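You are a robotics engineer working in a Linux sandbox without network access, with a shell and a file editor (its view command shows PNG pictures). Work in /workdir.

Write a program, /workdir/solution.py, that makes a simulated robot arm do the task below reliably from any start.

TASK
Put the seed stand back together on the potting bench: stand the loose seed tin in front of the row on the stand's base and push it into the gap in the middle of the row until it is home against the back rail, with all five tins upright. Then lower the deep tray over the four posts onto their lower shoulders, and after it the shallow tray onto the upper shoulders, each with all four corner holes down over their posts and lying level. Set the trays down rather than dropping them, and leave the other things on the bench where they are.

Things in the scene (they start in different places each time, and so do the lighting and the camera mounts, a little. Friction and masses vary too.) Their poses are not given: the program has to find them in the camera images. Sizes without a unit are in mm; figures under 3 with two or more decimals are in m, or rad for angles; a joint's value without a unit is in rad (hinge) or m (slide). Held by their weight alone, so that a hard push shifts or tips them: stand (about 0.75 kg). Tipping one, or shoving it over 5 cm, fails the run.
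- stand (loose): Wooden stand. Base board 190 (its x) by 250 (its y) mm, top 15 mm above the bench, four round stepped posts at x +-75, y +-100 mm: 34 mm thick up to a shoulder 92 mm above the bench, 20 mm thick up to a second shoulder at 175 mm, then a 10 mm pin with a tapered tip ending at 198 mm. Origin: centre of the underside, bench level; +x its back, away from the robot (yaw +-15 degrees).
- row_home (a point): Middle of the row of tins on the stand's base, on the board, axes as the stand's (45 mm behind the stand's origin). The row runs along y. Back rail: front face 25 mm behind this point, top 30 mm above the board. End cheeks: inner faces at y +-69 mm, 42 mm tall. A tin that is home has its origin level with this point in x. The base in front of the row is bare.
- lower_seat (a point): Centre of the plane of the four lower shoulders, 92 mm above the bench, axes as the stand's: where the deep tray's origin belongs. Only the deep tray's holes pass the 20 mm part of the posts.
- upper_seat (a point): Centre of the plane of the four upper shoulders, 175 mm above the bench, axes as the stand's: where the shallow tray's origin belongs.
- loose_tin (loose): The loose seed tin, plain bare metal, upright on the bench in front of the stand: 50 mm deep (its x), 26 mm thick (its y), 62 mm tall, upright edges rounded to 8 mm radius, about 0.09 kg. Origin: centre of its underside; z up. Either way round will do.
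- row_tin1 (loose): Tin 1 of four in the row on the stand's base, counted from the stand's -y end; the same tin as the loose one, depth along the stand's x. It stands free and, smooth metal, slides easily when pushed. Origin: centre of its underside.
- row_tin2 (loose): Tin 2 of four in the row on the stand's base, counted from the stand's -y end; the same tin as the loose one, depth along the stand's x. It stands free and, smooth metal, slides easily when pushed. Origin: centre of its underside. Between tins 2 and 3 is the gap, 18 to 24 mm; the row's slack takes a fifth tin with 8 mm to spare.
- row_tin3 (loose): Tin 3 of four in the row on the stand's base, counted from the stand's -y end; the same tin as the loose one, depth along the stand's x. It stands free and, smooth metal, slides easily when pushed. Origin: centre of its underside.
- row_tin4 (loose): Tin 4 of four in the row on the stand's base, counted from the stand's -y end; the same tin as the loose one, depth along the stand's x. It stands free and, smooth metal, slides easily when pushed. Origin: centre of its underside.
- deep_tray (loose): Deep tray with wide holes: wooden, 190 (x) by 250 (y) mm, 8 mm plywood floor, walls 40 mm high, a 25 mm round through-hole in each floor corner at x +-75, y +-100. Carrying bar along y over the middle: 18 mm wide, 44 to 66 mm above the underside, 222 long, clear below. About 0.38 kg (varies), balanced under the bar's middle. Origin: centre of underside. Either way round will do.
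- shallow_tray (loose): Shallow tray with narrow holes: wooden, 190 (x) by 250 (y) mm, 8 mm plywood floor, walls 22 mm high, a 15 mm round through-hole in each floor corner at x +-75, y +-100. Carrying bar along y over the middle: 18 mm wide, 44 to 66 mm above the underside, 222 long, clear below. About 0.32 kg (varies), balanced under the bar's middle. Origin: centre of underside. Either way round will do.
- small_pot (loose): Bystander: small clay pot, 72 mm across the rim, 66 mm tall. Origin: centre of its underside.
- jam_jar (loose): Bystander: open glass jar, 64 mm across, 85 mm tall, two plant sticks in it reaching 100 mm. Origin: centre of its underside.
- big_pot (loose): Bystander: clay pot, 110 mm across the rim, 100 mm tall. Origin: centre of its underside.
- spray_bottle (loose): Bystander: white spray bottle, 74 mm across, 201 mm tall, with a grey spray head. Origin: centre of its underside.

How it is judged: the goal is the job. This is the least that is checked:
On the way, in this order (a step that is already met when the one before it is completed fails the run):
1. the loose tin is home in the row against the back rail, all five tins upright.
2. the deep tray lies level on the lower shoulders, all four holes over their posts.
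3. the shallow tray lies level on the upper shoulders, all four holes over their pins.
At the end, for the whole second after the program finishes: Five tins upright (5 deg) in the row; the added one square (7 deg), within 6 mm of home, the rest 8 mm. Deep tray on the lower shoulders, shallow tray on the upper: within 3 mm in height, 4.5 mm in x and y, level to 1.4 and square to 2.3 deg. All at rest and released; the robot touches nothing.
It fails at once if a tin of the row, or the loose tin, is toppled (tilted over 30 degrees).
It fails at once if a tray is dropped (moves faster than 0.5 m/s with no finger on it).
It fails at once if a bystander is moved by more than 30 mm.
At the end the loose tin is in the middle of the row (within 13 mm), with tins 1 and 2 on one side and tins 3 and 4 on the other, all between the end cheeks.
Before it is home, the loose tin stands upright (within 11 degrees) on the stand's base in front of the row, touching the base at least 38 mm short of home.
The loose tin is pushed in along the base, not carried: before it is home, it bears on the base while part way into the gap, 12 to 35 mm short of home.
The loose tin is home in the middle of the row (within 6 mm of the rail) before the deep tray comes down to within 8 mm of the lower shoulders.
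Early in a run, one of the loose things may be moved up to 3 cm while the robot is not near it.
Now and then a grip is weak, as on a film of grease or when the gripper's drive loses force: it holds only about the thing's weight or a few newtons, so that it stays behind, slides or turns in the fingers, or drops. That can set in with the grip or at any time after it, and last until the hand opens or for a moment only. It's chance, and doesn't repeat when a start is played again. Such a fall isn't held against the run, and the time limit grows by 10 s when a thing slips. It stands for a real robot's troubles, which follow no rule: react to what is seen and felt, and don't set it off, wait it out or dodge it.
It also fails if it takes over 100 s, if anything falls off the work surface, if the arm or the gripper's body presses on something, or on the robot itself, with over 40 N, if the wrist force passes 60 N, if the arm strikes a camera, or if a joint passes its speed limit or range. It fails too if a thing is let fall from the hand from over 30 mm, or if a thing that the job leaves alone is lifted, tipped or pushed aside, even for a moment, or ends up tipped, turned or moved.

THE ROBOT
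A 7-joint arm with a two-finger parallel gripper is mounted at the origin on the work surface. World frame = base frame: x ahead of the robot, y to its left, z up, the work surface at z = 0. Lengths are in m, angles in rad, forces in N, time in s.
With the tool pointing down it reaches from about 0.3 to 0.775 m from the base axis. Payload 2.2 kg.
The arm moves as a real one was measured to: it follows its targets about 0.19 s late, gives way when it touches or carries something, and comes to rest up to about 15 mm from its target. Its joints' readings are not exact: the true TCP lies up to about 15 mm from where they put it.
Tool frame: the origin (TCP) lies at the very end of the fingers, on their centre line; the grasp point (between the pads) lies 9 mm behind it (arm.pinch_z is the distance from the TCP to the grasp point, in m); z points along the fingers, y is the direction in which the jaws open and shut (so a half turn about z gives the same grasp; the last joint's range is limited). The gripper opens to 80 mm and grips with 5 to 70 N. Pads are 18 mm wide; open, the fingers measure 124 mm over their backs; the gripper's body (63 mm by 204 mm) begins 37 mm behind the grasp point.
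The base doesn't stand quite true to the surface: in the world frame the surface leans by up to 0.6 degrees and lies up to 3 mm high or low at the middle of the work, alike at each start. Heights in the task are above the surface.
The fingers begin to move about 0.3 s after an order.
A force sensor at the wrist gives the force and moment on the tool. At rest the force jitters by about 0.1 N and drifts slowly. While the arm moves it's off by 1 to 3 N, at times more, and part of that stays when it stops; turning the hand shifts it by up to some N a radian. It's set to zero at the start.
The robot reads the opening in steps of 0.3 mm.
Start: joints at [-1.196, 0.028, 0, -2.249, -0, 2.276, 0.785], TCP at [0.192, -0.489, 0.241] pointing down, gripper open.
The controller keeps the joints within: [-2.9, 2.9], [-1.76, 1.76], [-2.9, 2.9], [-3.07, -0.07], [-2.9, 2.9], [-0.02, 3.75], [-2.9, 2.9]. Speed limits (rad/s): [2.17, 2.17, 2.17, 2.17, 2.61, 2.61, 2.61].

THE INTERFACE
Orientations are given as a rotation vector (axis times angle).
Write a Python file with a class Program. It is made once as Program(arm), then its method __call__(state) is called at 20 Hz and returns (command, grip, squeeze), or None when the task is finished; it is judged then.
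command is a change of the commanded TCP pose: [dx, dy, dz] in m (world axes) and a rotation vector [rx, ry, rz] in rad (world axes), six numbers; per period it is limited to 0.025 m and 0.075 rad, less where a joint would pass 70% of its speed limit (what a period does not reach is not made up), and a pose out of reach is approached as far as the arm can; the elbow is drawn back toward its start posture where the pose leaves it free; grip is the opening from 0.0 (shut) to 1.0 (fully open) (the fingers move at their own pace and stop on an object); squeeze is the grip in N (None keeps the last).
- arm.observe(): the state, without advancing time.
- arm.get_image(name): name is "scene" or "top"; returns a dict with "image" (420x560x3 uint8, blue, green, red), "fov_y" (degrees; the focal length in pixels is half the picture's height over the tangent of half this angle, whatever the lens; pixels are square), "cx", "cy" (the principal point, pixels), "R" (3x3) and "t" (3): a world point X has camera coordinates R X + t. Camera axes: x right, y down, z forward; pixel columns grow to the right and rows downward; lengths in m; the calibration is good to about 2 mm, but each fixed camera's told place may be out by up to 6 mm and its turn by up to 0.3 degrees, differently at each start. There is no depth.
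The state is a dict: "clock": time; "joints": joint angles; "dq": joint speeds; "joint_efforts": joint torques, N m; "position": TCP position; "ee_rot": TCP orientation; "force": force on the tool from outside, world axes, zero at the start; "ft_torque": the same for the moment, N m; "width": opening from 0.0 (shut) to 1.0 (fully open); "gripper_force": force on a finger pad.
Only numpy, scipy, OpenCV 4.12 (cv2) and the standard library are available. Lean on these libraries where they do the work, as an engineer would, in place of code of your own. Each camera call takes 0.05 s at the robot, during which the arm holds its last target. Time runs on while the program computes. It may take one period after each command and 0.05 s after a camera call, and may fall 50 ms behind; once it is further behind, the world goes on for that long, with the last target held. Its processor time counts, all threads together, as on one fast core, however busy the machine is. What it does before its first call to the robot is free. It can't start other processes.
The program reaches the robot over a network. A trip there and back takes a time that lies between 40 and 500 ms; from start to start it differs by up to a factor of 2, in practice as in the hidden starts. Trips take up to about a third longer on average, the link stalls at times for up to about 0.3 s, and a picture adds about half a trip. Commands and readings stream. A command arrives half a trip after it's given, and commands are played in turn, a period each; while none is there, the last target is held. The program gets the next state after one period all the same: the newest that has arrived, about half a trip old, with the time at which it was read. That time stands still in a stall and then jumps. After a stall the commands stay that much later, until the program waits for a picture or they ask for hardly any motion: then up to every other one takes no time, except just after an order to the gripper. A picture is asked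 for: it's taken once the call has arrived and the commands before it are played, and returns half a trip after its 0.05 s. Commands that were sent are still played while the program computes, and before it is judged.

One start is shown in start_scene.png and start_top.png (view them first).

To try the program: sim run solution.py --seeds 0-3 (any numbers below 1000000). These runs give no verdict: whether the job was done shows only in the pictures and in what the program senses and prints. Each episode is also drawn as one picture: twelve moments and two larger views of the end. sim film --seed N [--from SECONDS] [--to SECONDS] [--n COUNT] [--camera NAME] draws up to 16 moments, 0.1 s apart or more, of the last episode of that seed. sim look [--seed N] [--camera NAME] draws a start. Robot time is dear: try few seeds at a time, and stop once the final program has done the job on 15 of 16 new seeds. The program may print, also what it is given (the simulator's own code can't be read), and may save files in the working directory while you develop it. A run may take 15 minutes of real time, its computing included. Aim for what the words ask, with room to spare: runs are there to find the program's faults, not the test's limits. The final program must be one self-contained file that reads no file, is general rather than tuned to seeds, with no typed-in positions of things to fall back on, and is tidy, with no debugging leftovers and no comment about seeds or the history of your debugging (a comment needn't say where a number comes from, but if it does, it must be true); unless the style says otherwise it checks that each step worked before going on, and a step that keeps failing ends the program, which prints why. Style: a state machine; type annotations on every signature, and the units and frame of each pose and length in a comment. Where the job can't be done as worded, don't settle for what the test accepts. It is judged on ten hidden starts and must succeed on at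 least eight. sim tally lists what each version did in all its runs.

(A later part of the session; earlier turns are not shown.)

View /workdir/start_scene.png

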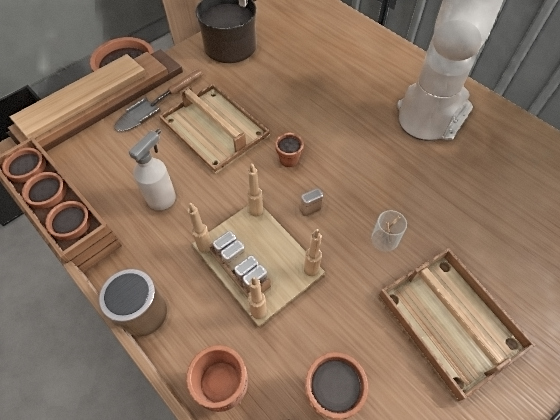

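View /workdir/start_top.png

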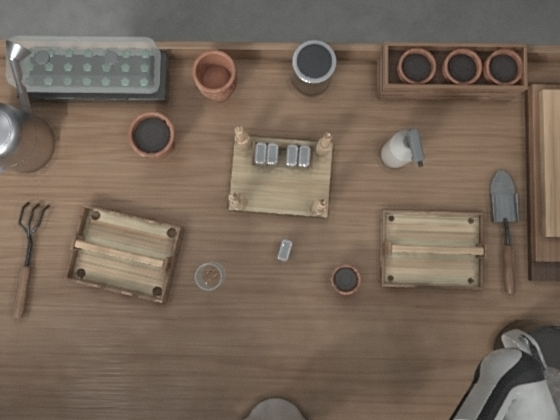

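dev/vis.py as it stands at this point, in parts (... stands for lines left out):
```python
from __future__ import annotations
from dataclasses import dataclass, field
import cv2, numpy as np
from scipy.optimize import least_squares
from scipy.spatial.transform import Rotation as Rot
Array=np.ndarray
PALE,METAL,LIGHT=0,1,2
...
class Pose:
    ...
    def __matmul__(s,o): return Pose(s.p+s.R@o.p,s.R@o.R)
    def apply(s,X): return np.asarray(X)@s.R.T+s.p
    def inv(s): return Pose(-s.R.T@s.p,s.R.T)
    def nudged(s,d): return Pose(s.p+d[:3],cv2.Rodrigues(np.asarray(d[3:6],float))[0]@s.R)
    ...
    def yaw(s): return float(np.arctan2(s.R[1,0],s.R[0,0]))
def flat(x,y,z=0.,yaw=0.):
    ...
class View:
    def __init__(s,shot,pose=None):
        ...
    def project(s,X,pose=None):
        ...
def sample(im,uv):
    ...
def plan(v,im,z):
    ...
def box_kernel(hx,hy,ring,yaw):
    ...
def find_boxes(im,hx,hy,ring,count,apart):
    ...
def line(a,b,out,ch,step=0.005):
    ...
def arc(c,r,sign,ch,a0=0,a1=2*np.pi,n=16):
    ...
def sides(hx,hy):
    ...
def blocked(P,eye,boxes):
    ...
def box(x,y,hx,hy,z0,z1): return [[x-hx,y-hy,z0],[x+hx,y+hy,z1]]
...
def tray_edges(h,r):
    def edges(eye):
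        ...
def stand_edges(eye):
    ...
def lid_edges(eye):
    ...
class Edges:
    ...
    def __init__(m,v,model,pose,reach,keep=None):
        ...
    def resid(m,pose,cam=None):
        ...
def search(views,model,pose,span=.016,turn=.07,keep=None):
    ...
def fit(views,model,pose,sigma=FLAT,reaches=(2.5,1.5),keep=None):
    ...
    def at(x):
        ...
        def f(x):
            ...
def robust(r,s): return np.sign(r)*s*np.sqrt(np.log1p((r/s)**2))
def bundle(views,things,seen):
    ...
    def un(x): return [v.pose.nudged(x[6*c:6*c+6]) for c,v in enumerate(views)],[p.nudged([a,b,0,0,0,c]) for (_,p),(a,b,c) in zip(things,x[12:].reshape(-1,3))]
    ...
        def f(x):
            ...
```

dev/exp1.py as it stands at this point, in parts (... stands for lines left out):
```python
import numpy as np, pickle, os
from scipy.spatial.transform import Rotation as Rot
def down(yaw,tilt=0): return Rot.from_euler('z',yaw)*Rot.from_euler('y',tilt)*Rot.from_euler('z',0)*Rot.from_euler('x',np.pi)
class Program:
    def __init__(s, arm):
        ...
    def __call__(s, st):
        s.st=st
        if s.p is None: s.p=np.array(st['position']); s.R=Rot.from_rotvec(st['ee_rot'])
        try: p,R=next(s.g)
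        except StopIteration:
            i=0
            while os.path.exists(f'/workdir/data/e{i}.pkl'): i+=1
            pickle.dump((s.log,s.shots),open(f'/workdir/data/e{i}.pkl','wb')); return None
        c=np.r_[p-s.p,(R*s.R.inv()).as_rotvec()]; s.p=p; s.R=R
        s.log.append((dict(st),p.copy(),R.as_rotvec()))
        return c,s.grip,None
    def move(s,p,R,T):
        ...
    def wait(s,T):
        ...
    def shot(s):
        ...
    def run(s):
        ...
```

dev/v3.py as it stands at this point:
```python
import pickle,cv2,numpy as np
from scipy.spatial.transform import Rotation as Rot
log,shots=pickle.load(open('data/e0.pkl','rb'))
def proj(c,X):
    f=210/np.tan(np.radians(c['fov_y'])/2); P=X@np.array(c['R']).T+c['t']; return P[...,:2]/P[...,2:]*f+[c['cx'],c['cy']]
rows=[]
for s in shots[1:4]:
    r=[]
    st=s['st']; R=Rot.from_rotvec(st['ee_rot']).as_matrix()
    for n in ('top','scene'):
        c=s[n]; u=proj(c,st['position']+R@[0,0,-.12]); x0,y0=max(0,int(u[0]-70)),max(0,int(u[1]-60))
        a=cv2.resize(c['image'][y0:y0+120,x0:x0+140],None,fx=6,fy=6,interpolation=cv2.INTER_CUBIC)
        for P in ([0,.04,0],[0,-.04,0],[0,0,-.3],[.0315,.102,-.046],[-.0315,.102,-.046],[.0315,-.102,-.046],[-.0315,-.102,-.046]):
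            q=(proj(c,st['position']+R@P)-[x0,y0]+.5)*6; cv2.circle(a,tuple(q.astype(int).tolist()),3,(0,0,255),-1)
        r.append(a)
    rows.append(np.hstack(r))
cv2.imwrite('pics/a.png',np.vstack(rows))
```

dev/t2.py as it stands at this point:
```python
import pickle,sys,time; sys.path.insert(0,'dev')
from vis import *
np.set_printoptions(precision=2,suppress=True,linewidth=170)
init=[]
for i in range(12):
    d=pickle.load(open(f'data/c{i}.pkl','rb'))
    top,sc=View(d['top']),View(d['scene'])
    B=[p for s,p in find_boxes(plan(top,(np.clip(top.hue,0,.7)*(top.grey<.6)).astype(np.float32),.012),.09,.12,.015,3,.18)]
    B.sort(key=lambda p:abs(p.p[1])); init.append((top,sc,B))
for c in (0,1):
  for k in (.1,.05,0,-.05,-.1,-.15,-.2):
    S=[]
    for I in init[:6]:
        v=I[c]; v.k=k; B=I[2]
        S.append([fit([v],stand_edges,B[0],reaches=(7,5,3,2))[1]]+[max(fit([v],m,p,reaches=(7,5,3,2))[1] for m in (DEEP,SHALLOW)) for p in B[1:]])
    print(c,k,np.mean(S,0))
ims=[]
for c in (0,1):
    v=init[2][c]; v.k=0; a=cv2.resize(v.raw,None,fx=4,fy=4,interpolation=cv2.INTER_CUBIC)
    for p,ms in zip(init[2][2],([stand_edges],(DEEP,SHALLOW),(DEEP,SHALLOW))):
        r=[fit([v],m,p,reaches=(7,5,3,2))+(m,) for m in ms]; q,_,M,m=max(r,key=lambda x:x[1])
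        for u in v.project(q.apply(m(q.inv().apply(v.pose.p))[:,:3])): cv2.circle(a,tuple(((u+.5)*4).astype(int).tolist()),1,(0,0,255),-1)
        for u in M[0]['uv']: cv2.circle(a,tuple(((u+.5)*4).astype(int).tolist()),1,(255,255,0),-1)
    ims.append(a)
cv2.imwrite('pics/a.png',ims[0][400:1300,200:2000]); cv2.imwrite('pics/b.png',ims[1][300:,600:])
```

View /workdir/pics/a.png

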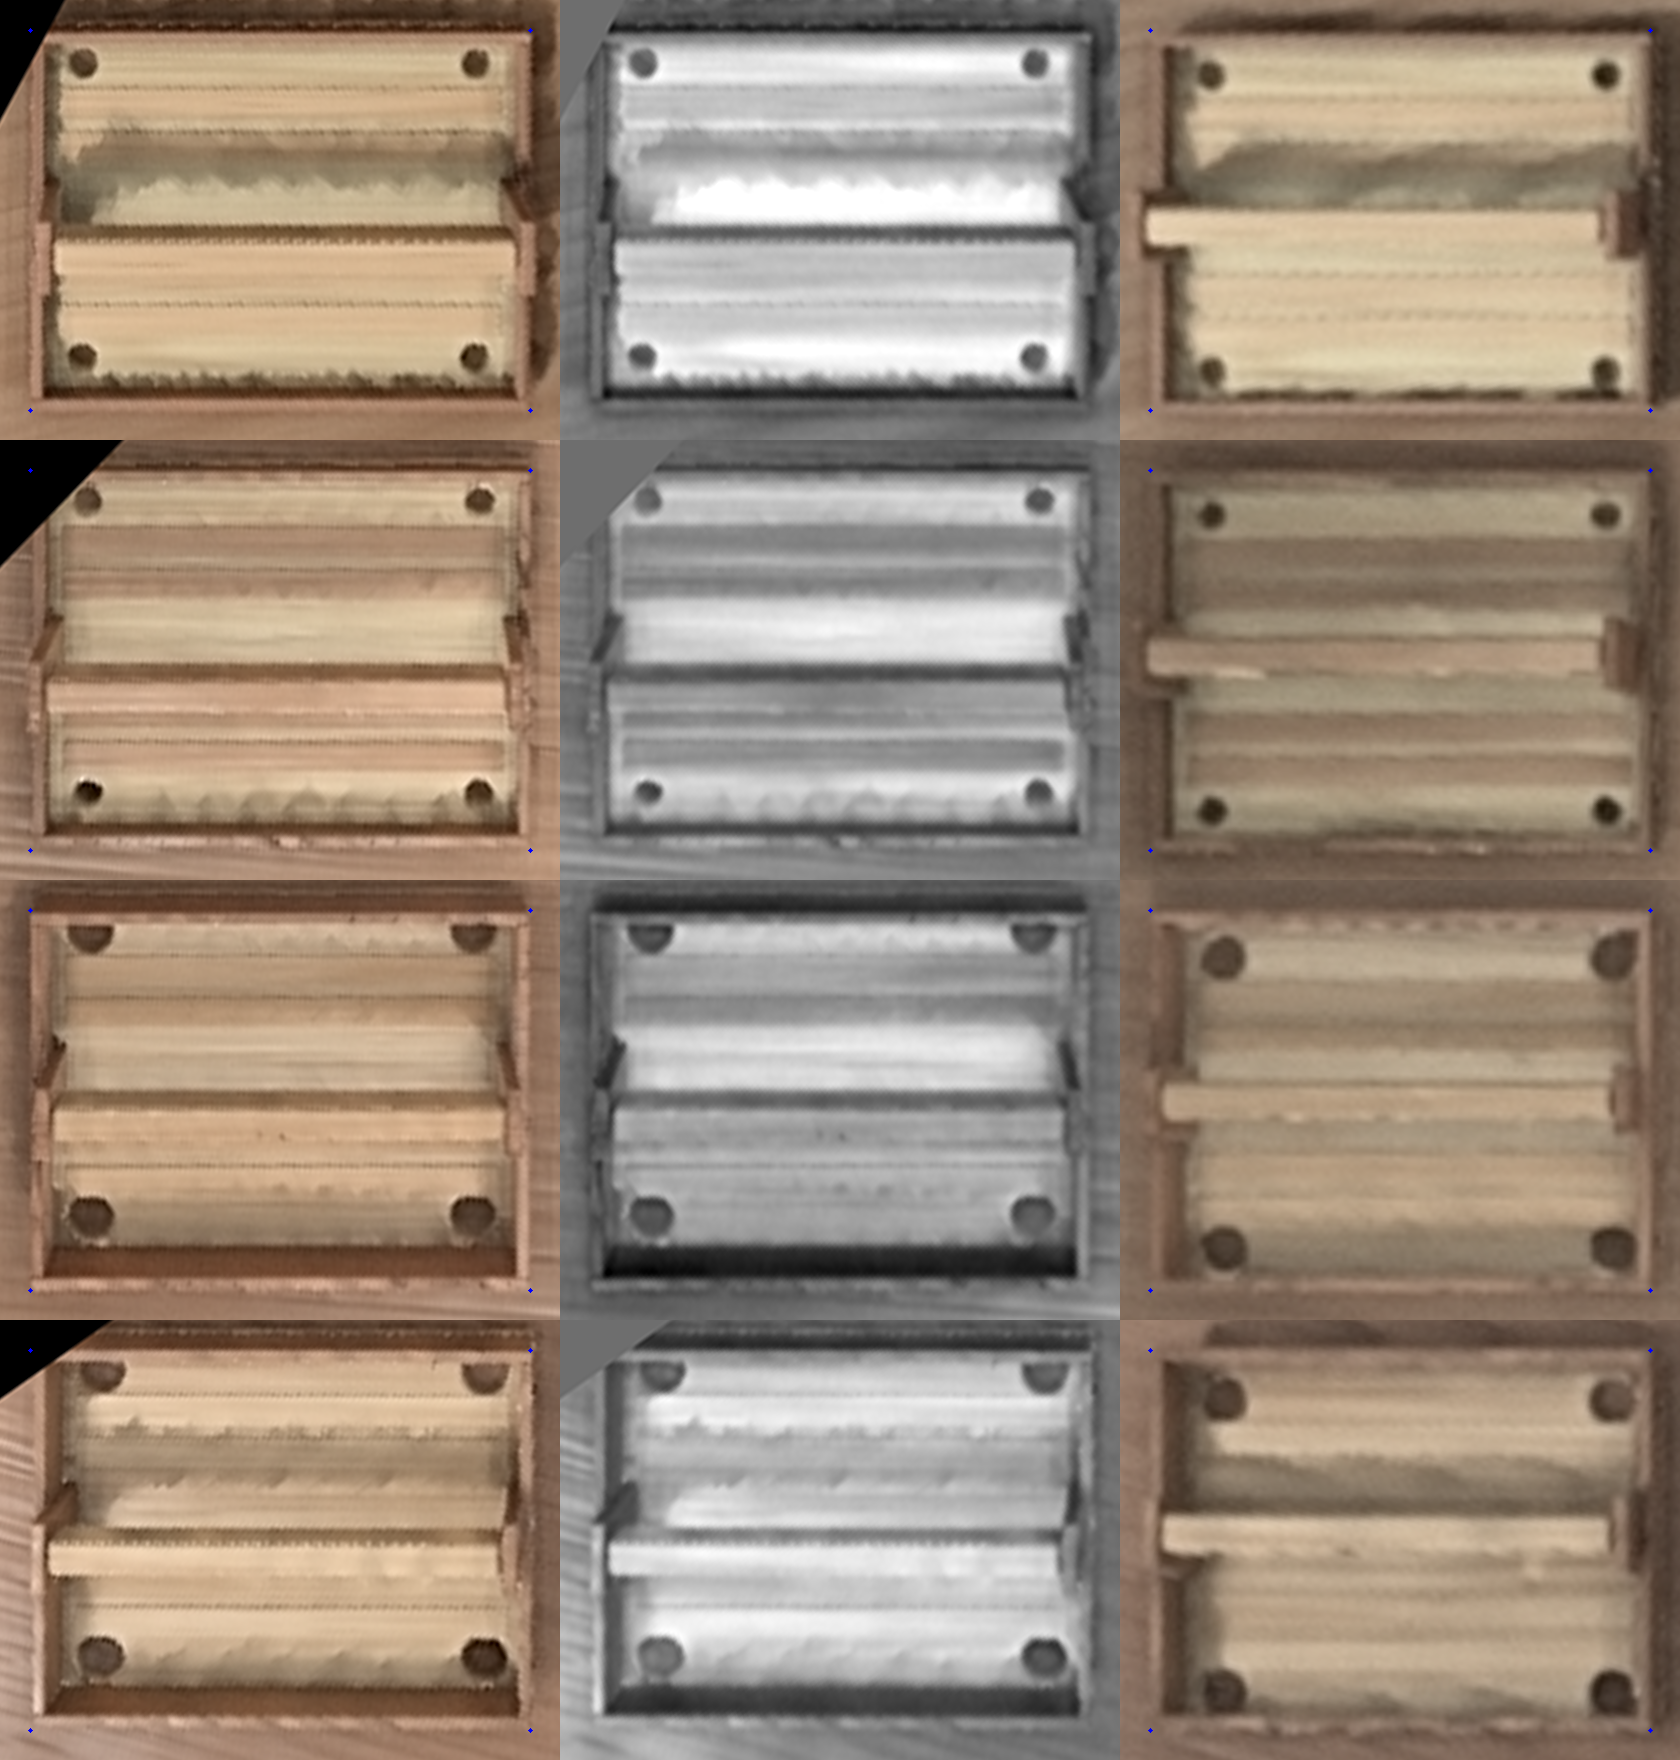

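```bash
cd /workdir; cat > dev/exp2.py <<'E'
import numpy as np, pickle, os, sys
exec(open('/workdir/dev/vis.py').read().replace('from __future__ import annotations',''))
def down(yaw,tilt=0): return Rot.from_euler('y',tilt)*Rot.from_euler('z',yaw)*Rot.from_euler('x',np.pi)
class Program:
    def __init__(s, arm):
        s.arm=arm; s.g=s.run(); s.log=[]; s.shots=[]; s.grip=1.0; s.p=None; s.b=np.zeros(6); s.c=None
    def __call__(s, st):
        s.st=st
        if s.p is None: s.p=np.array(st['position']); s.R=Rot.from_rotvec(st['ee_rot']); s.c=(s.p,s.R)
        try: s.p,s.R=next(s.g)
        except StopIteration:
            i=0
            while os.path.exists(f'/workdir/data/e{i}.pkl'): i+=1
            pickle.dump((s.log,s.shots),open(f'/workdir/data/e{i}.pkl','wb')); return None
        p,R=s.p+s.b[:3],Rot.from_rotvec(s.b[3:])*s.R
        c=np.r_[p-s.c[0],(R*s.c[1].inv()).as_rotvec()]; s.c=(p,R)
        s.log.append((dict(st),s.p.copy(),s.R.as_rotvec(),s.b.copy()))
        return c,s.grip,60
    def move(s,p,R,T):
        p0,R0=s.p,s.R; d=(R*R0.inv()).as_rotvec(); n=int(T*20); p=np.array(p,float)
        for i in range(1,n+1):
            u=i/n; u=u*u*(3-2*u)
            yield p0+(p-p0)*u, Rot.from_rotvec(d*u)*R0
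    def wait(s,T,k=0):
        for i in range(int(T*20)):
            s.b+=k*.05*np.r_[s.p-s.st['position'],(s.R*Rot.from_rotvec(s.st['ee_rot']).inv()).as_rotvec()]
            yield s.p,s.R
    def shot(s,tag=''):
        d={n:s.arm.get_image(n) for n in ('top','scene')}; d['st']=s.arm.observe(); d['tag']=tag; s.shots.append(d)
        st=d['st']; print(tag,round(st['clock'],2),np.round((st['position']-s.p)*1e3,1),np.round(np.degrees((Rot.from_rotvec(st['ee_rot'])*s.R.inv()).as_rotvec()),2),np.round(st['force'],1),np.round(st['ft_torque'],3),round(st['width']*80,1),round(st['gripper_force'],1))
        return d
    def run(s):
        s.shot('start'); H=np.pi/2
        yield from s.move([.36,0,.24],down(0),1.8); yield from s.wait(.7); s.shot('m')
        yield from s.move([.36,0,.15],down(H/2),.9); yield from s.wait(.7); s.shot('m')
        yield from s.move([.36,0,.15],down(H*1.5),1.7); yield from s.wait(.7); s.shot('m')
        yield from s.move([.30,0,.15],down(H),.9); yield from s.wait(.7); d=s.shot('m')
        s.grip=0
        yield from s.move([.38,0,.15],down(H,-.45),.9); yield from s.wait(.7); s.shot('m')
        s.grip=1
        top=View(d['top']); MM=(stand_edges,DEEP,SHALLOW)
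        B=[p for _,p in find_boxes(plan(top,np.clip(top.hue,0,.7).astype(np.float32),.012),.09,.12,.015,5,.18)]
        S=max([fit([top],stand_edges,search([top],stand_edges,p.nudged(np.array([dx,0,0,0,0,0]))))[:2] for p in B for dx in (0,.025) if abs(p.p[1])<.15],key=lambda r:r[1])[0]
        T=[max([fit([top],m,search([top],m,p))[:2] for m in MM[1:]],key=lambda r:r[1])[0] for p in B if abs(p.p[1])>.25 and .36<p.p[0]<.56][:2]
        print(S.p,S.yaw,[(t.p,t.yaw) for t in T])
        yield from s.move([.38,0,.2],down(H),.7)
        for t in T:
            R=down(H+t.yaw)
            yield from s.move(t.p+[0,0,.15],R,2); yield from s.wait(.7); s.shot('over')
            yield from s.move(t.p+[0,0,.043],R,1); yield from s.wait(.6)
            s.grip=0; yield from s.wait(1.2); s.shot('grip')
            yield from s.move(t.p+[0,0,.28],R,1.4); yield from s.wait(.6); s.shot('up')
            yield from s.move(S.p+[0,0,.275],down(H+S.yaw),1.7); yield from s.wait(.6); yield from s.wait(1,1.5); s.shot('hover')
            yield from s.move(S.p+[0,0,.258],down(H+S.yaw),.4); yield from s.wait(.6); yield from s.wait(1,1.5); s.shot('hover')
            yield from s.move(S.p+[0,0,.28],down(H+S.yaw),.4)
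            yield from s.move(t.p+[0,0,.28],R,1.7); yield from s.move(t.p+[0,0,.042],R,2); yield from s.wait(.6)
            s.grip=1; yield from s.wait(.8); s.b*=0
            yield from s.move(t.p+[0,0,.25],R,1)
E
sim run dev/exp2.py --seeds 1; cat > dev/v3.py <<'E'
import pickle,cv2,numpy as np,sys
log,shots=pickle.load(open('data/e1.pkl','rb'))
S=[s for s in shots if s['tag']=='hover'][1::2]
cv2.imwrite('pics/a.png',np.vstack([np.hstack([cv2.resize(s['top']['image'][60:260,170:370],None,fx=4,fy=4,interpolation=2),cv2.resize(s['scene']['image'][130:330,130:380],None,fx=4,fy=4,interpolation=2)]) for s in S]))
S=[s for s in shots if s['tag'] in('m','over','grip','up')]
im=[np.hstack([s['top']['image'],s['scene']['image']]) for s in S]; im.append(0*im[0])
cv2.imwrite('pics/b.png',np.vstack([np.hstack(im[i:i+2]) for i in range(0,12,2)]))
E
python3 dev/v3.py
```

View /workdir/pics/a.png

View /workdir/pics/b.png

```text
seed 1: ran (56.16 s, 0.21 s of it while the program computed)
  peaks (forces smoothed over 0.04 s; joint_speed as a share of its limit): {'wrist_N': 5.6, 'joint_speed': 0.71}
  printed:
    start 0.3 [0. 0. 0.] [-0. -0.  0.] [-0.1 -0.1  0. ] [-0.001 -0.007 -0.005] 80.0 0.0
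    m 3.14 [-3.  -0.7 -0.2] [0.45 0.15 0.41] [ 0.3  1.2 -0.1] [-0.002 -0.009  0.02 ] 80.0 0.0
    m 5.1 [-1.   0.4  0.3] [ 0.23  0.69 -0.97] [-0.1  1.7 -0.3] [-0.012 -0.008  0.025] 80.0 0.0
    m 7.85 [-0.8  0.2  0.3] [ 0.25  0.67 -0.97] [-1.3  1.2  0.2] [-0.05  -0.018  0.01 ] 80.0 0.0
    m 9.8 [ 4.9 -0.8 -2.2] [-0.13  0.54  1.11] [-0.7  1.6  0.2] [-0.012 -0.006  0.013] 80.0 0.0
    m 11.74 [-1.8 -1.3 -0.1] [-0.41  0.49  0.41] [-0.8  1.6 -0.2] [-0.004  0.661  0.031] 0.5 0.0
    [0.63361243 0.04847684 0.        ] 0.22288263879538983 [(array([0.49235496, 0.3793817 , 0.        ]), -0.26552287829238397), (array([ 0.42665925, -0.32763841,  0.        ]), -0.15609625689312384)]
    over 15.7 [ 1.8 -2.4 -0.9] [ 0.37 -1.28  0.69] [-0.6  1.3 -0.2] [-0.028  0.03   0.024] 80.0 0.0
    grip 18.84 [ 0.2 -5.7  1.3] [-0.96 -0.17 -0.33] [-1.2  0.4  1.8] [-0.279  0.028  0.033] 17.6 59.9
    up 21.19 [ 4.3 -1.4 -9.1] [-0.51 -1.26 -0.46] [-0.3  1.5 -3.3] [0.    0.019 0.014] 17.6 59.9
    hover 24.83 [ 0.3 -0.5 -0.2] [-0.21 -0.08 -0.01] [-1.   1.7 -3.6] [-0.071  0.003  0.019] 17.6 59.9
    hover 27.18 [2.9 0.7 0.5] [0.28 0.18 0.03] [-0.8  1.4 -3.6] [-0.095 -0.008  0.009] 17.6 59.9
    over 36.72 [ 0.3 16.1  0.9] [ 0.13 -0.26 -0.23] [-0.7  1.4 -0.1] [-0.043  0.046  0.028] 80.0 0.0
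    grip 39.85 [ 0.6 16.7  2.3] [0.5  0.   0.36] [-1.6  3.3  3.6] [ 0.278  0.237 -0.028] 17.6 59.3
    up 42.27 [ 4.5 14.9 -8.8] [ 0.54 -1.1   0.61] [-0.5  1.6 -3.8] [0.047 0.078 0.021] 17.6 59.3
    hover 45.92 [ 1.6 -0.2 -1.3] [-0.55 -0.08 -0.4 ] [-0.7  1.3 -4.1] [0.062 0.022 0.02 ] 17.6 59.3
    hover 48.27 [ 1.8  0.1 -1.6] [-0.05  0.29  0.01] [-0.7  1.4 -3.8] [0.06  0.006 0.011] 17.6 59.3
seed 1 drawn, picture: /workdir/pics/film_14_1.png
1 run
```

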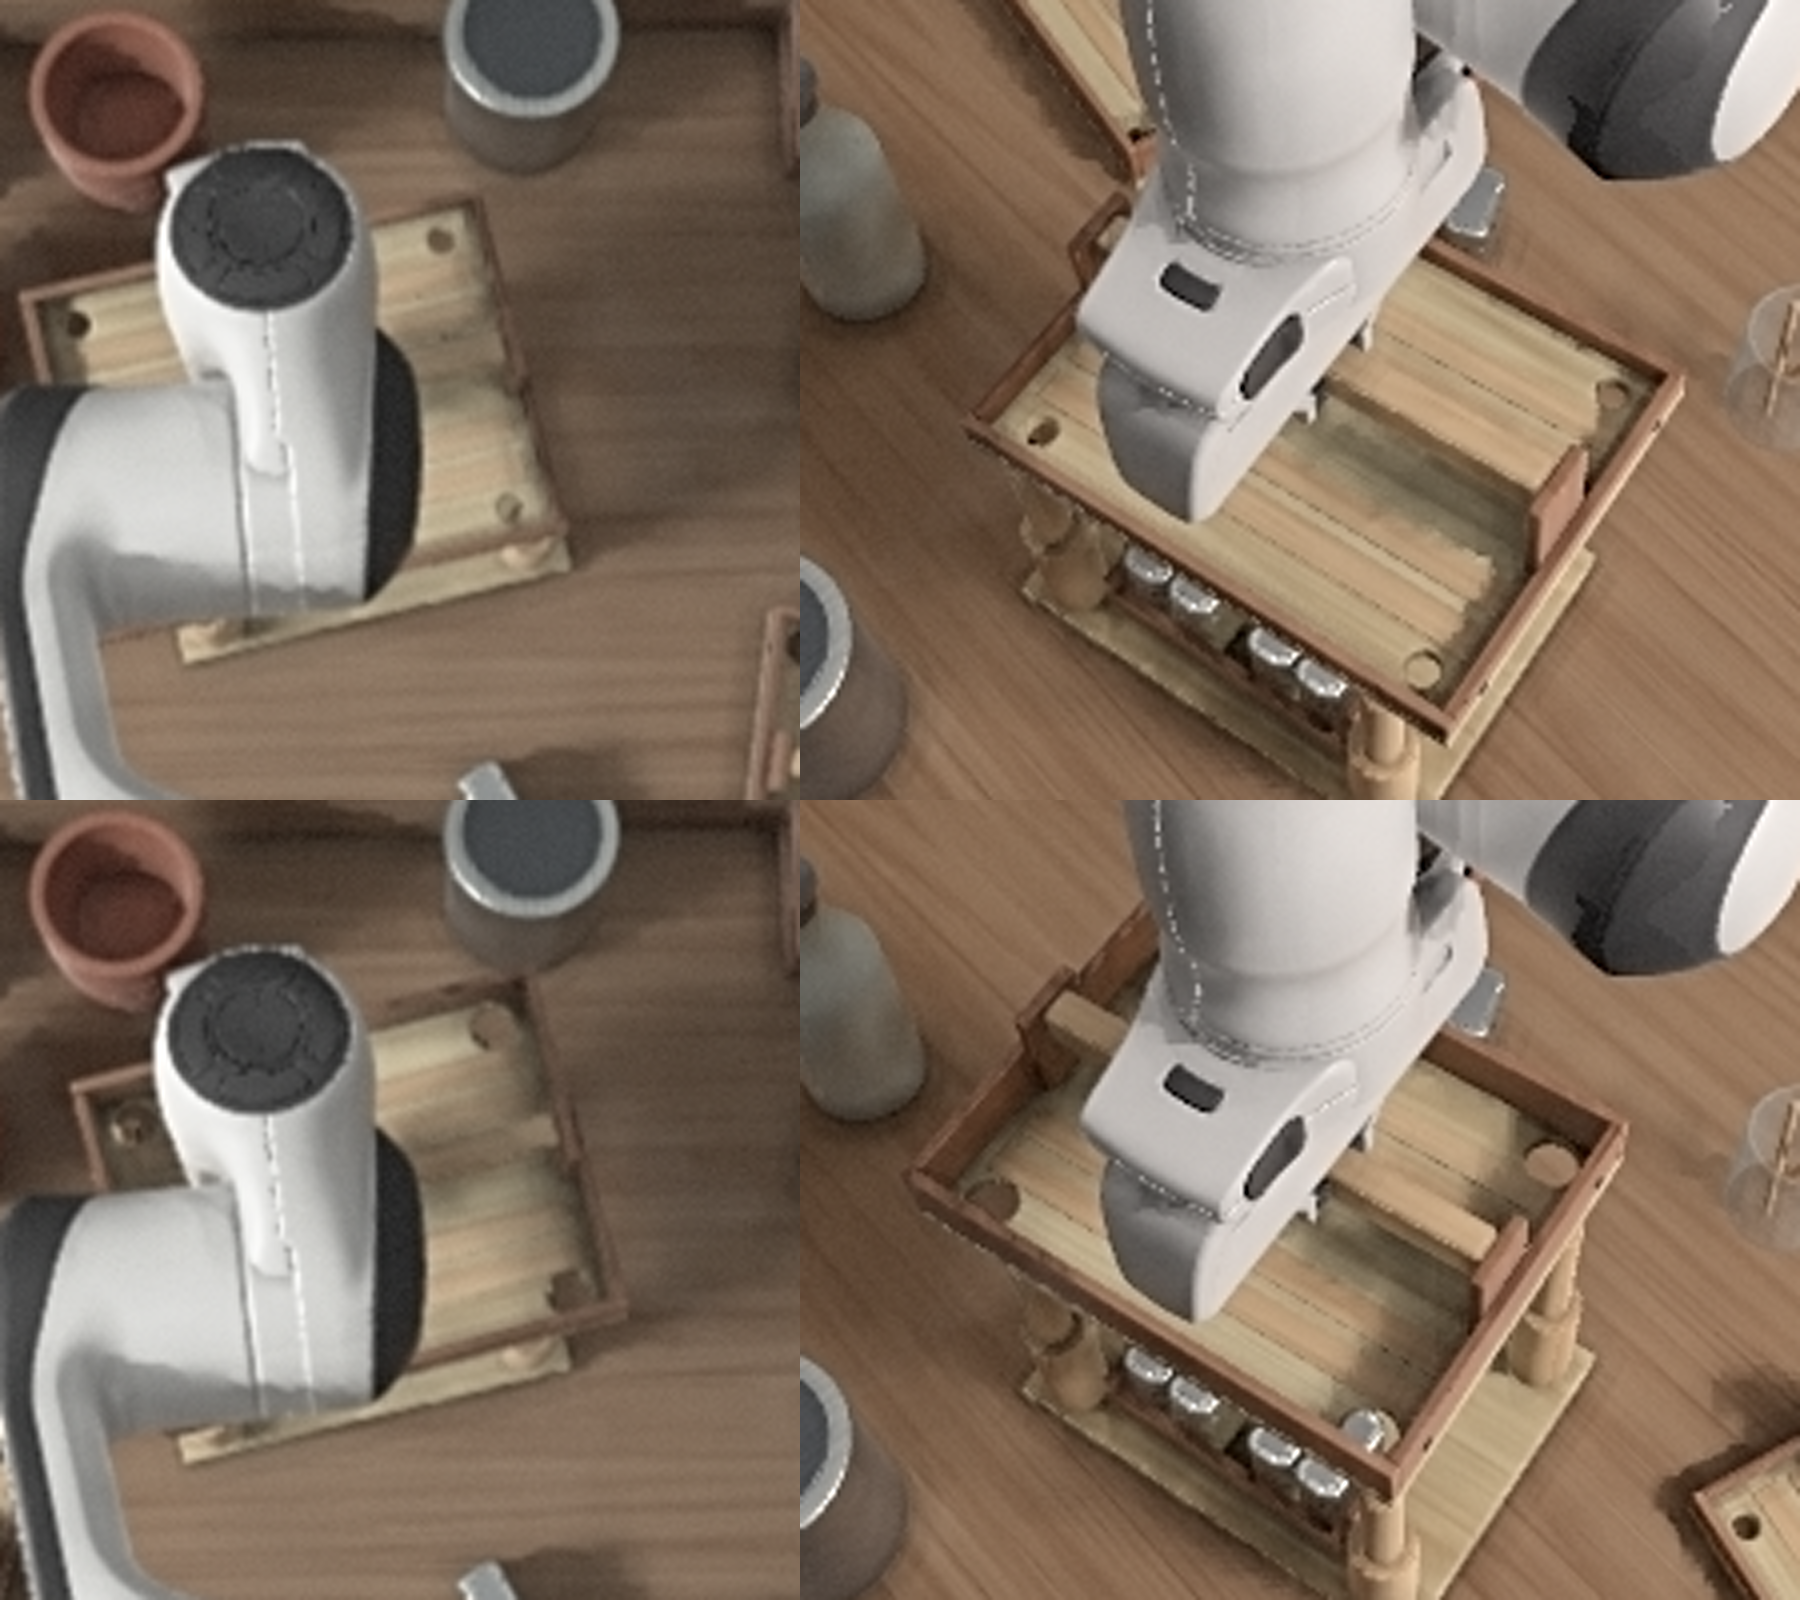

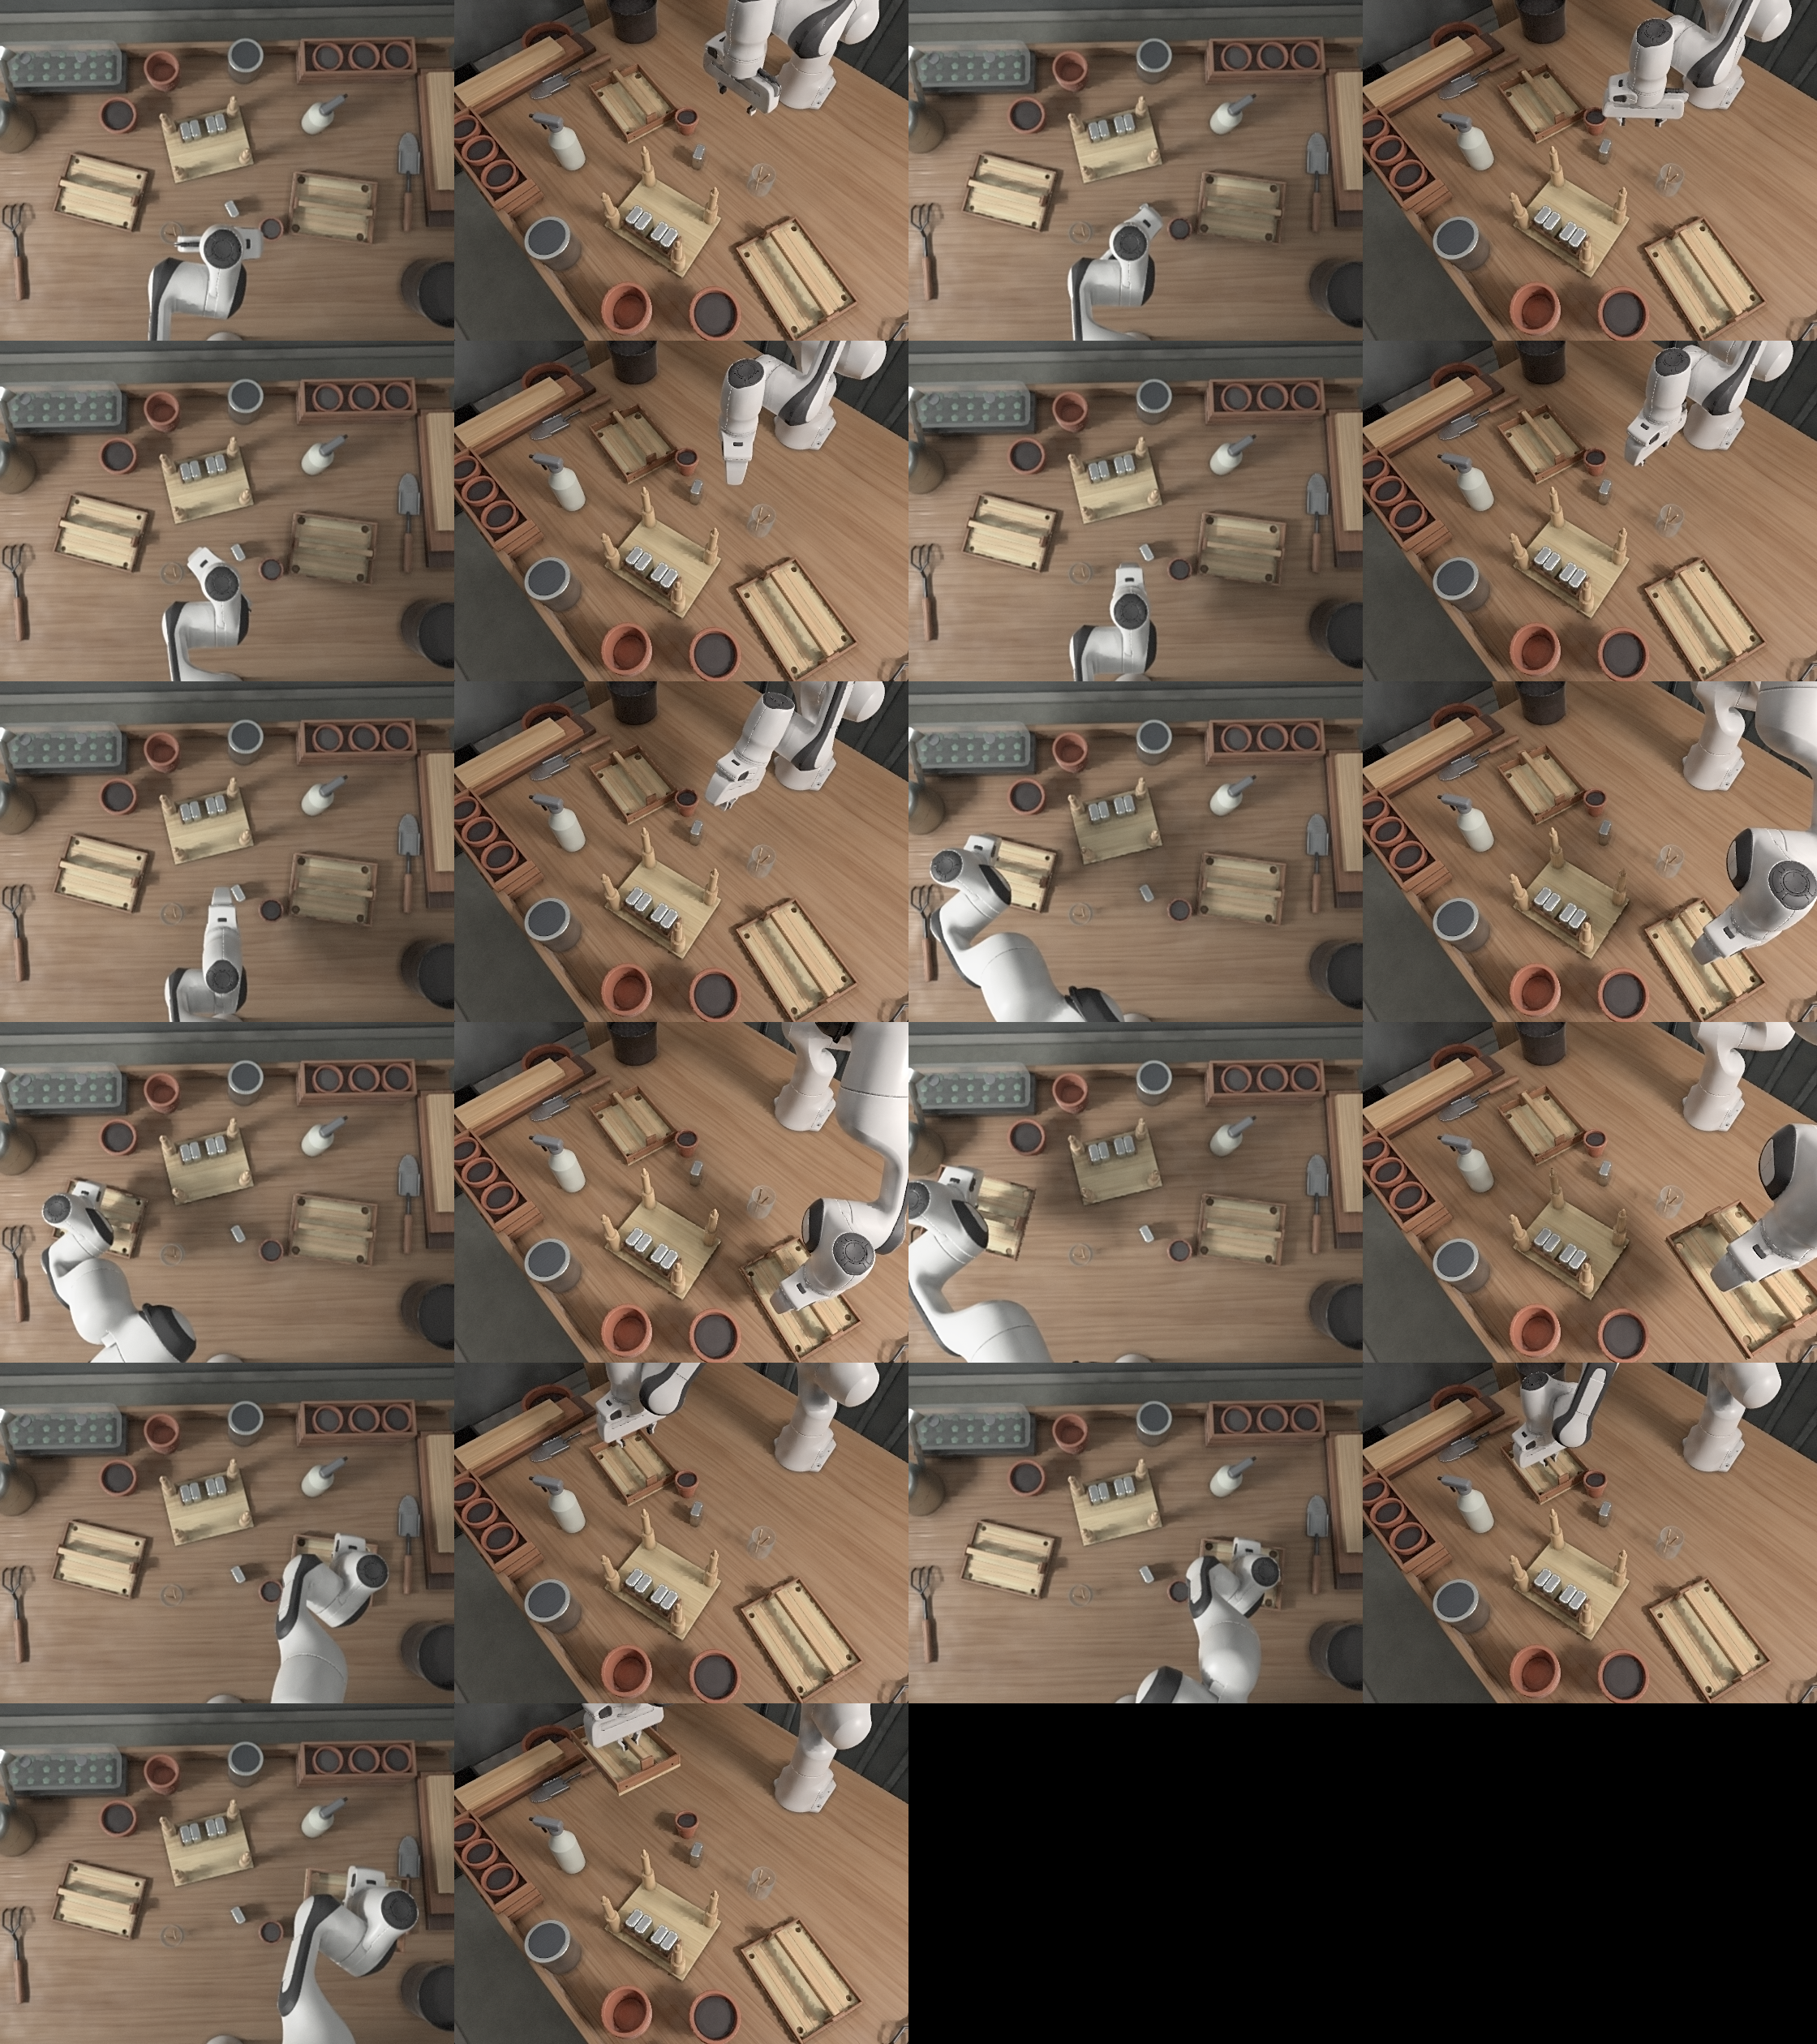

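```bash
cd /workdir; cat > dev/t3.py <<'E'
import pickle,sys,time; sys.path.insert(0,'dev')
from vis import *
from collections import defaultdict
np.set_printoptions(precision=2,suppress=True,linewidth=170)
def fmt(p): return np.r_[p.p[:2]*1e3,np.degrees(p.yaw)]
def holes(m): return lambda eye:(lambda E:E[E[:,9]==LIGHT])(m(eye))
out=[]; MM=(stand_edges,holes(DEEP),holes(SHALLOW))
for i in range(12):
    d=pickle.load(open(f'data/c{i}.pkl','rb'))
    top,sc=View(d['top']),View(d['scene'])
    B=[p for s,p in find_boxes(plan(top,np.clip(top.hue,0,.7).astype(np.float32),.012),.09,.12,.015,5,.18)]
    S=max([fit([top],stand_edges,search([top],stand_edges,p.nudged(np.array([dx,0,0,0,0,0]))))[:2] for p in B for dx in (0,.025) if abs(p.p[1])<.15],key=lambda r:r[1])[0]
    R=[[fit([top],m,search([top],m,p))[:2] for m in MM[1:]] for p in B]
    sc_=np.array([[x[1] for x in r] for r in R]); k=sc_.argmax(0)
    P=[S]+[R[k[j]][j][0] for j in range(2)]
    P2=[fit([sc],m,search([sc],m0,p,.024,.02)) for m,m0,p in zip(MM,(stand_edges,DEEP,SHALLOW),P)]
    C,Q,M,x=bundle([top,sc],list(zip(MM,P)),[P,[p[0] for p in P2]])
    print(i,k,sc_[k].ravel(),np.array([p[1] for p in P2]),'cam',np.round(x[:12]*1e3,1))
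    top.pose,sc.pose=C
    print('    ',*[fmt(q) for q in Q],'|',*[fmt(fit([sc],m,q)[0])-fmt(fit([top],m,q)[0]) for m,q in zip(MM,Q)])
    out.append((C,Q))
pickle.dump(out,open('data/init.pkl','wb'))
E
python3 dev/t3.py
cat > dev/t4.py <<'E'
import pickle,sys,time; sys.path.insert(0,'dev')
from vis import *
from collections import defaultdict
np.set_printoptions(precision=2,suppress=True,linewidth=170)
init=pickle.load(open('data/init.pkl','rb')); st=defaultdict(list)
for i in range(12):
    d=pickle.load(open(f'data/c{i}.pkl','rb')); C,Q=init[i]
    for cn,c in zip(('top','scene'),C):
        v=View(d[cn],c)
        for j in (1,2):
            h=(0,.04,.022)[j]; eye=Q[j].inv().apply(c.p)
            for n,t,D,l in sides(.095,.125):
                sl=(eye@n-D)/eye[2]; ax='x' if n[0] else 'y'
                cand=[]
                if sl<-.1: cand+=[('junction',D-.007,.008,1,PALE),('junction',D-.007,.008,1,LIGHT)]
                if sl*h<-.004: cand+=[('far_top_in',D-.007,h,-1,LIGHT)]
                if sl<0: cand+=[('far_top_out',D-.001,h,-1,PALE),('far_top_out',D-.001,h,1,LIGHT)]
                if sl>0: cand+=[('near_top_in',D-.007,h,1,PALE),('near_top_in',D-.007,h,1,LIGHT)]
                if sl*h>.004: cand+=[('near_top_out',D-.001,h,1,LIGHT),('near_floor',D-.001,.008,-1,PALE),('near_bottom',D,0,1,PALE)]
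                if n[0] and eye@n/eye[2]>.15: cand+=[('bar_top',.009,.066,1,LIGHT),('bar_bot',.009,.044,-1,LIGHT)]
                for name,dd,z,sg,ch in cand:
                    E=line(n*dd-t*(l-.035)+z*UP,n*dd+t*(l-.035)+z*UP,sg*n,ch)
                    if n[1]: E=E[abs(E[:,0])>.035]
                    m=Edges(v,lambda e:E,Q[j],2); g=m.g.mean(0); k=g[1:-1].argmax()+1; a,b,c_=g[k-1:k+2]
                    off=m.s[k]+np.clip(.25*(a-c_)/min(a-2*b+c_,-1e-6),-.5,.5)
                    pxmm=((v.project(Q[j].apply(m.P+1e-3*n))-m.uv0)*m.n).sum(1).mean()
                    st[(name,ch,cn,ax)].append((off/pxmm+dd*1e3-(0 if 'bar' in name else D*1e3),b))
for k in sorted(st): a=np.array(st[k]); print(k,len(a),'pos mm %.2f mad-sd %.2f sd %.2f  str %.2f min %.2f'%(np.median(a[:,0]),1.48*np.median(abs(a[:,0]-np.median(a[:,0]))),a[:,0].std(),np.median(a[:,1]),a[:,1].min()))
E
python3 dev/t4.py
```

```text
0 [2 1] [0.85 0.36 0.3  0.84] [0.14 0.83 1.  ] cam [-1.8 -0.3 -1.2 -0.5  3.5  1.7  1.8  0.3 -0.3 -0.3 -3.4 -0.8]
     [658.59  -8.24 -37.33] [ 472.55 -350.5    19.26] [468.25 354.48  -4.59] | [-3.23  0.42 -0.07] [ 0.25 -0.38 -0.04] [ 0.22 -0.31  0.09]
1 [2 0] [0.77 0.41 0.32 0.86] [1.   0.61 0.88] cam [ 0.8 -1.5 -0.1 -4.4 -2.2  0.5 -0.8  1.5  2.3  0.2  3.8 -1.9]
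     [637.21  41.55  12.91] [ 430.05 -334.45   -9.02] [493.5  371.53 -15.46] | [0.05 0.07 0.14] [ 0.44  0.38 -0.55] [-0.03 -0.52  0.01]
2 [1 0] [0.84 0.36 0.25 0.61] [0.25 0.73 0.68] cam [-1.4  1.  -5.1  2.2  2.7  2.8  1.4 -1.   1.4 -3.1 -0.  -1.4]
     [630.06 -13.77 -13.12] [ 427.94 -373.35    7.56] [444.87 383.32  15.45] | [-0.81  0.11 -0.04] [-0.3   1.4   0.07] [-1.23 -1.94  0.12]
3 [2 1] [0.89 0.42 0.28 0.86] [0.47 0.88 0.62] cam [-0.3  0.5 -2.3  0.9  1.2  0.6  0.3 -0.5  2.8 -3.1  2.4 -0.1]
     [622.05 -26.77   2.44] [489.59 361.28  10.96] [ 421.34 -351.55  -16.51] | [ 0.41 -0.83  0.  ] [-0.26 -0.12  0.  ] [0.7  0.62 0.1 ]
4 [2 1] [0.75 0.38 0.3  0.75] [1.   0.83 0.98] cam [-0.9 -0.5  4.3 -0.7  0.1  2.9  0.9  0.5 -1.5  1.4 -3.1 -2.8]
     [654.84   3.2  -12.03] [ 444.6  -369.73   18.36] [457.15 361.81   5.57] | [0.17 0.05 0.12] [-0.58 -0.61 -0.3 ] [-0.36  0.05  0.1 ]
5 [1 0] [0.75 0.41 0.29 0.7 ] [1.   0.71 0.83] cam [ 0.6  0.6  3.3 -1.6 -1.5  3.9 -0.6 -0.6 -1.5  1.4 -0.9 -3.8]
     [652.82  26.82  -6.11] [475.24 376.69  15.92] [ 490.63 -384.57  -20.13] | [0.26 0.06 0.27] [-0.63 -0.13 -0.17] [-0.6  -0.26  0.16]
6 [2 0] [0.9  0.38 0.37 0.88] [0.98 0.73 0.8 ] cam [ 0.9  0.2  1.2  0.5 -1.8  0.9 -0.9 -0.2 -0.2 -2.   1.7 -1.3]
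     [642.9  -14.47  -3.54] [481.05 361.26  14.79] [ 433.38 -362.96   -7.21] | [ 0.1  -0.21  0.11] [-0.15  0.29 -0.05] [-0.05  0.17  0.04]
7 [3 1] [0.71 0.38 0.32 0.88] [1.   0.69 0.79] cam [-1.3  1.   1.9  1.3  2.  -1.6  1.3 -1.   0.1 -1.1 -1.   3. ]
     [641.86  37.04  -7.86] [419.65 361.21  16.84] [ 467.42 -357.22  -10.28] | [-0.02 -0.09  0.05] [0.01 0.21 0.08] [-0.26  0.31 -0.12]
8 [2 0] [0.88 0.39 0.33 0.83] [0.98 0.67 0.98] cam [ 0.6  1.2 -0.5  0.3 -1.3  1.3 -0.6 -1.2  2.3  0.5  2.7 -0.9]
     [633.74  40.46   8.24] [ 469.97 -365.53   -4.47] [422.32 340.83 -11.15] | [-0.02  0.32 -0.17] [-0.22 -0.56 -0.39] [ 0.1  -0.53  0.03]
9 [2 1] [0.77 0.41 0.3  0.88] [0.99 0.73 0.81] cam [-1.9 -0.4  0.9 -0.3  2.9  2.5  1.9  0.4  1.5 -3.8 -1.9 -1.7]
     [655.14 -17.37   7.9 ] [ 495.03 -377.38    1.97] [491.48 382.26   4.27] | [ 0.12  0.   -0.02] [ 0.03  0.33 -0.27] [-0.62 -0.28  0.01]
10 [3 1] [0.8  0.34 0.28 0.75] [0.98 0.71 0.75] cam [ 0.2  0.4  2.6 -0.  -0.8 -0.7 -0.2 -0.4  0.1 -3.1  0.7  0.9]
     [659.11 -23.83 -10.16] [463.49 353.75   4.01] [ 446.97 -346.75  -10.15] | [ 0.13 -0.12  0.11] [-0.73  0.25 -0.12] [-0.36  0.23  0.04]
11 [3 1] [0.81 0.42 0.23 0.86] [0.92 0.77 0.87] cam [ 1.2  0.3 -1.9 -1.  -1.2  0.3 -1.2 -0.3  1.  -0.   0.9 -0.8]
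     [619.83  -2.14 -13.29] [442.25 361.41  12.32] [ 485.28 -379.45   -8.81] | [-0.06 -0.79 -0.  ] [-0.24 -0.24  0.06] [-0.61  0.09  0.23]
('bar_bot', 2, 'scene', 'x') 23 pos mm 7.03 mad-sd 0.73 sd 0.78  str 0.32 min 0.07
('bar_bot', 2, 'top', 'x') 1 pos mm 15.15 mad-sd 0.00 sd 0.00  str 0.06 min 0.06
('bar_top', 2, 'scene', 'x') 23 pos mm 7.22 mad-sd 0.78 sd 0.81  str 0.33 min 0.20
('bar_top', 2, 'top', 'x') 1 pos mm 8.20 mad-sd 0.00 sd 0.00  str 0.26 min 0.26
('far_top_in', 2, 'scene', 'x') 24 pos mm -5.45 mad-sd 0.43 sd 0.53  str 0.33 min 0.13
('far_top_in', 2, 'scene', 'y') 23 pos mm -5.73 mad-sd 0.67 sd 1.21  str 0.25 min -0.02
('far_top_in', 2, 'top', 'x') 13 pos mm -6.34 mad-sd 1.09 sd 1.43  str 0.05 min -0.04
('far_top_in', 2, 'top', 'y') 24 pos mm -5.99 mad-sd 0.49 sd 1.20  str 0.21 min 0.08
('far_top_out', 0, 'scene', 'x') 25 pos mm -5.21 mad-sd 0.28 sd 2.03  str 0.26 min 0.02
('far_top_out', 0, 'scene', 'y') 33 pos mm -5.10 mad-sd 1.44 sd 4.42  str 0.13 min 0.02
('far_top_out', 0, 'top', 'x') 38 pos mm 5.10 mad-sd 0.21 sd 3.45  str 0.03 min -0.02
('far_top_out', 0, 'top', 'y') 24 pos mm -5.28 mad-sd 0.73 sd 3.26  str 0.12 min 0.04
('far_top_out', 2, 'scene', 'x') 25 pos mm 0.52 mad-sd 0.71 sd 2.26  str 0.10 min -0.03
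('far_top_out', 2, 'scene', 'y') 33 pos mm -0.05 mad-sd 0.76 sd 2.97  str 0.14 min -0.03
('far_top_out', 2, 'top', 'x') 38 pos mm -0.07 mad-sd 0.39 sd 0.47  str 0.22 min 0.04
('far_top_out', 2, 'top', 'y') 24 pos mm 0.07 mad-sd 0.53 sd 0.61  str 0.15 min -0.02
('junction', 0, 'scene', 'x') 24 pos mm -5.67 mad-sd 0.48 sd 0.56  str 0.39 min 0.34
('junction', 0, 'scene', 'y') 26 pos mm -5.39 mad-sd 1.30 sd 1.26  str 0.30 min 0.13
('junction', 0, 'top', 'x') 21 pos mm -8.27 mad-sd 1.33 sd 1.35  str 0.21 min 0.10
('junction', 0, 'top', 'y') 24 pos mm -5.38 mad-sd 0.84 sd 0.72  str 0.25 min 0.17
('junction', 2, 'scene', 'x') 24 pos mm -5.92 mad-sd 0.57 sd 1.08  str 0.34 min 0.26
('junction', 2, 'scene', 'y') 26 pos mm -5.75 mad-sd 1.73 sd 2.00  str 0.21 min 0.06
('junction', 2, 'top', 'x') 21 pos mm -9.07 mad-sd 1.36 sd 1.21  str 0.20 min 0.11
('junction', 2, 'top', 'y') 24 pos mm -6.03 mad-sd 0.58 sd 1.65  str 0.27 min 0.12
('near_bottom', 0, 'scene', 'x') 20 pos mm 0.14 mad-sd 1.26 sd 3.88  str 0.01 min -0.05
('near_bottom', 0, 'scene', 'y') 12 pos mm -0.54 mad-sd 3.87 sd 4.22  str 0.03 min -0.01
('near_bottom', 0, 'top', 'y') 16 pos mm -6.24 mad-sd 0.15 sd 3.66  str 0.04 min -0.04
('near_floor', 0, 'scene', 'x') 20 pos mm -1.23 mad-sd 0.97 sd 1.69  str 0.17 min 0.08
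('near_floor', 0, 'scene', 'y') 12 pos mm -3.01 mad-sd 0.68 sd 0.78  str 0.25 min 0.18
('near_floor', 0, 'top', 'y') 16 pos mm 0.92 mad-sd 4.15 sd 3.07  str 0.07 min 0.02
('near_top_in', 0, 'scene', 'x') 23 pos mm -1.97 mad-sd 0.95 sd 2.71  str 0.26 min 0.16
('near_top_in', 0, 'scene', 'y') 15 pos mm -1.51 mad-sd 0.80 sd 3.46  str 0.28 min 0.07
('near_top_in', 0, 'top', 'x') 10 pos mm -10.61 mad-sd 0.17 sd 0.64  str 0.20 min 0.12
('near_top_in', 0, 'top', 'y') 24 pos mm -9.34 mad-sd 2.13 sd 4.10  str 0.14 min 0.10
('near_top_in', 2, 'scene', 'x') 23 pos mm -1.80 mad-sd 0.70 sd 2.04  str 0.25 min 0.12
('near_top_in', 2, 'scene', 'y') 15 pos mm -1.03 mad-sd 0.42 sd 3.57  str 0.34 min 0.04
('near_top_in', 2, 'top', 'x') 10 pos mm -11.48 mad-sd 0.47 sd 3.25  str 0.19 min 0.10
('near_top_in', 2, 'top', 'y') 24 pos mm -1.28 mad-sd 0.76 sd 4.53  str 0.19 min 0.05
('near_top_out', 2, 'scene', 'x') 20 pos mm -0.74 mad-sd 0.48 sd 0.76  str 0.40 min 0.25
('near_top_out', 2, 'scene', 'y') 12 pos mm -0.94 mad-sd 0.31 sd 0.62  str 0.34 min 0.14
('near_top_out', 2, 'top', 'y') 16 pos mm -0.42 mad-sd 0.87 sd 1.54  str 0.23 min 0.10
```

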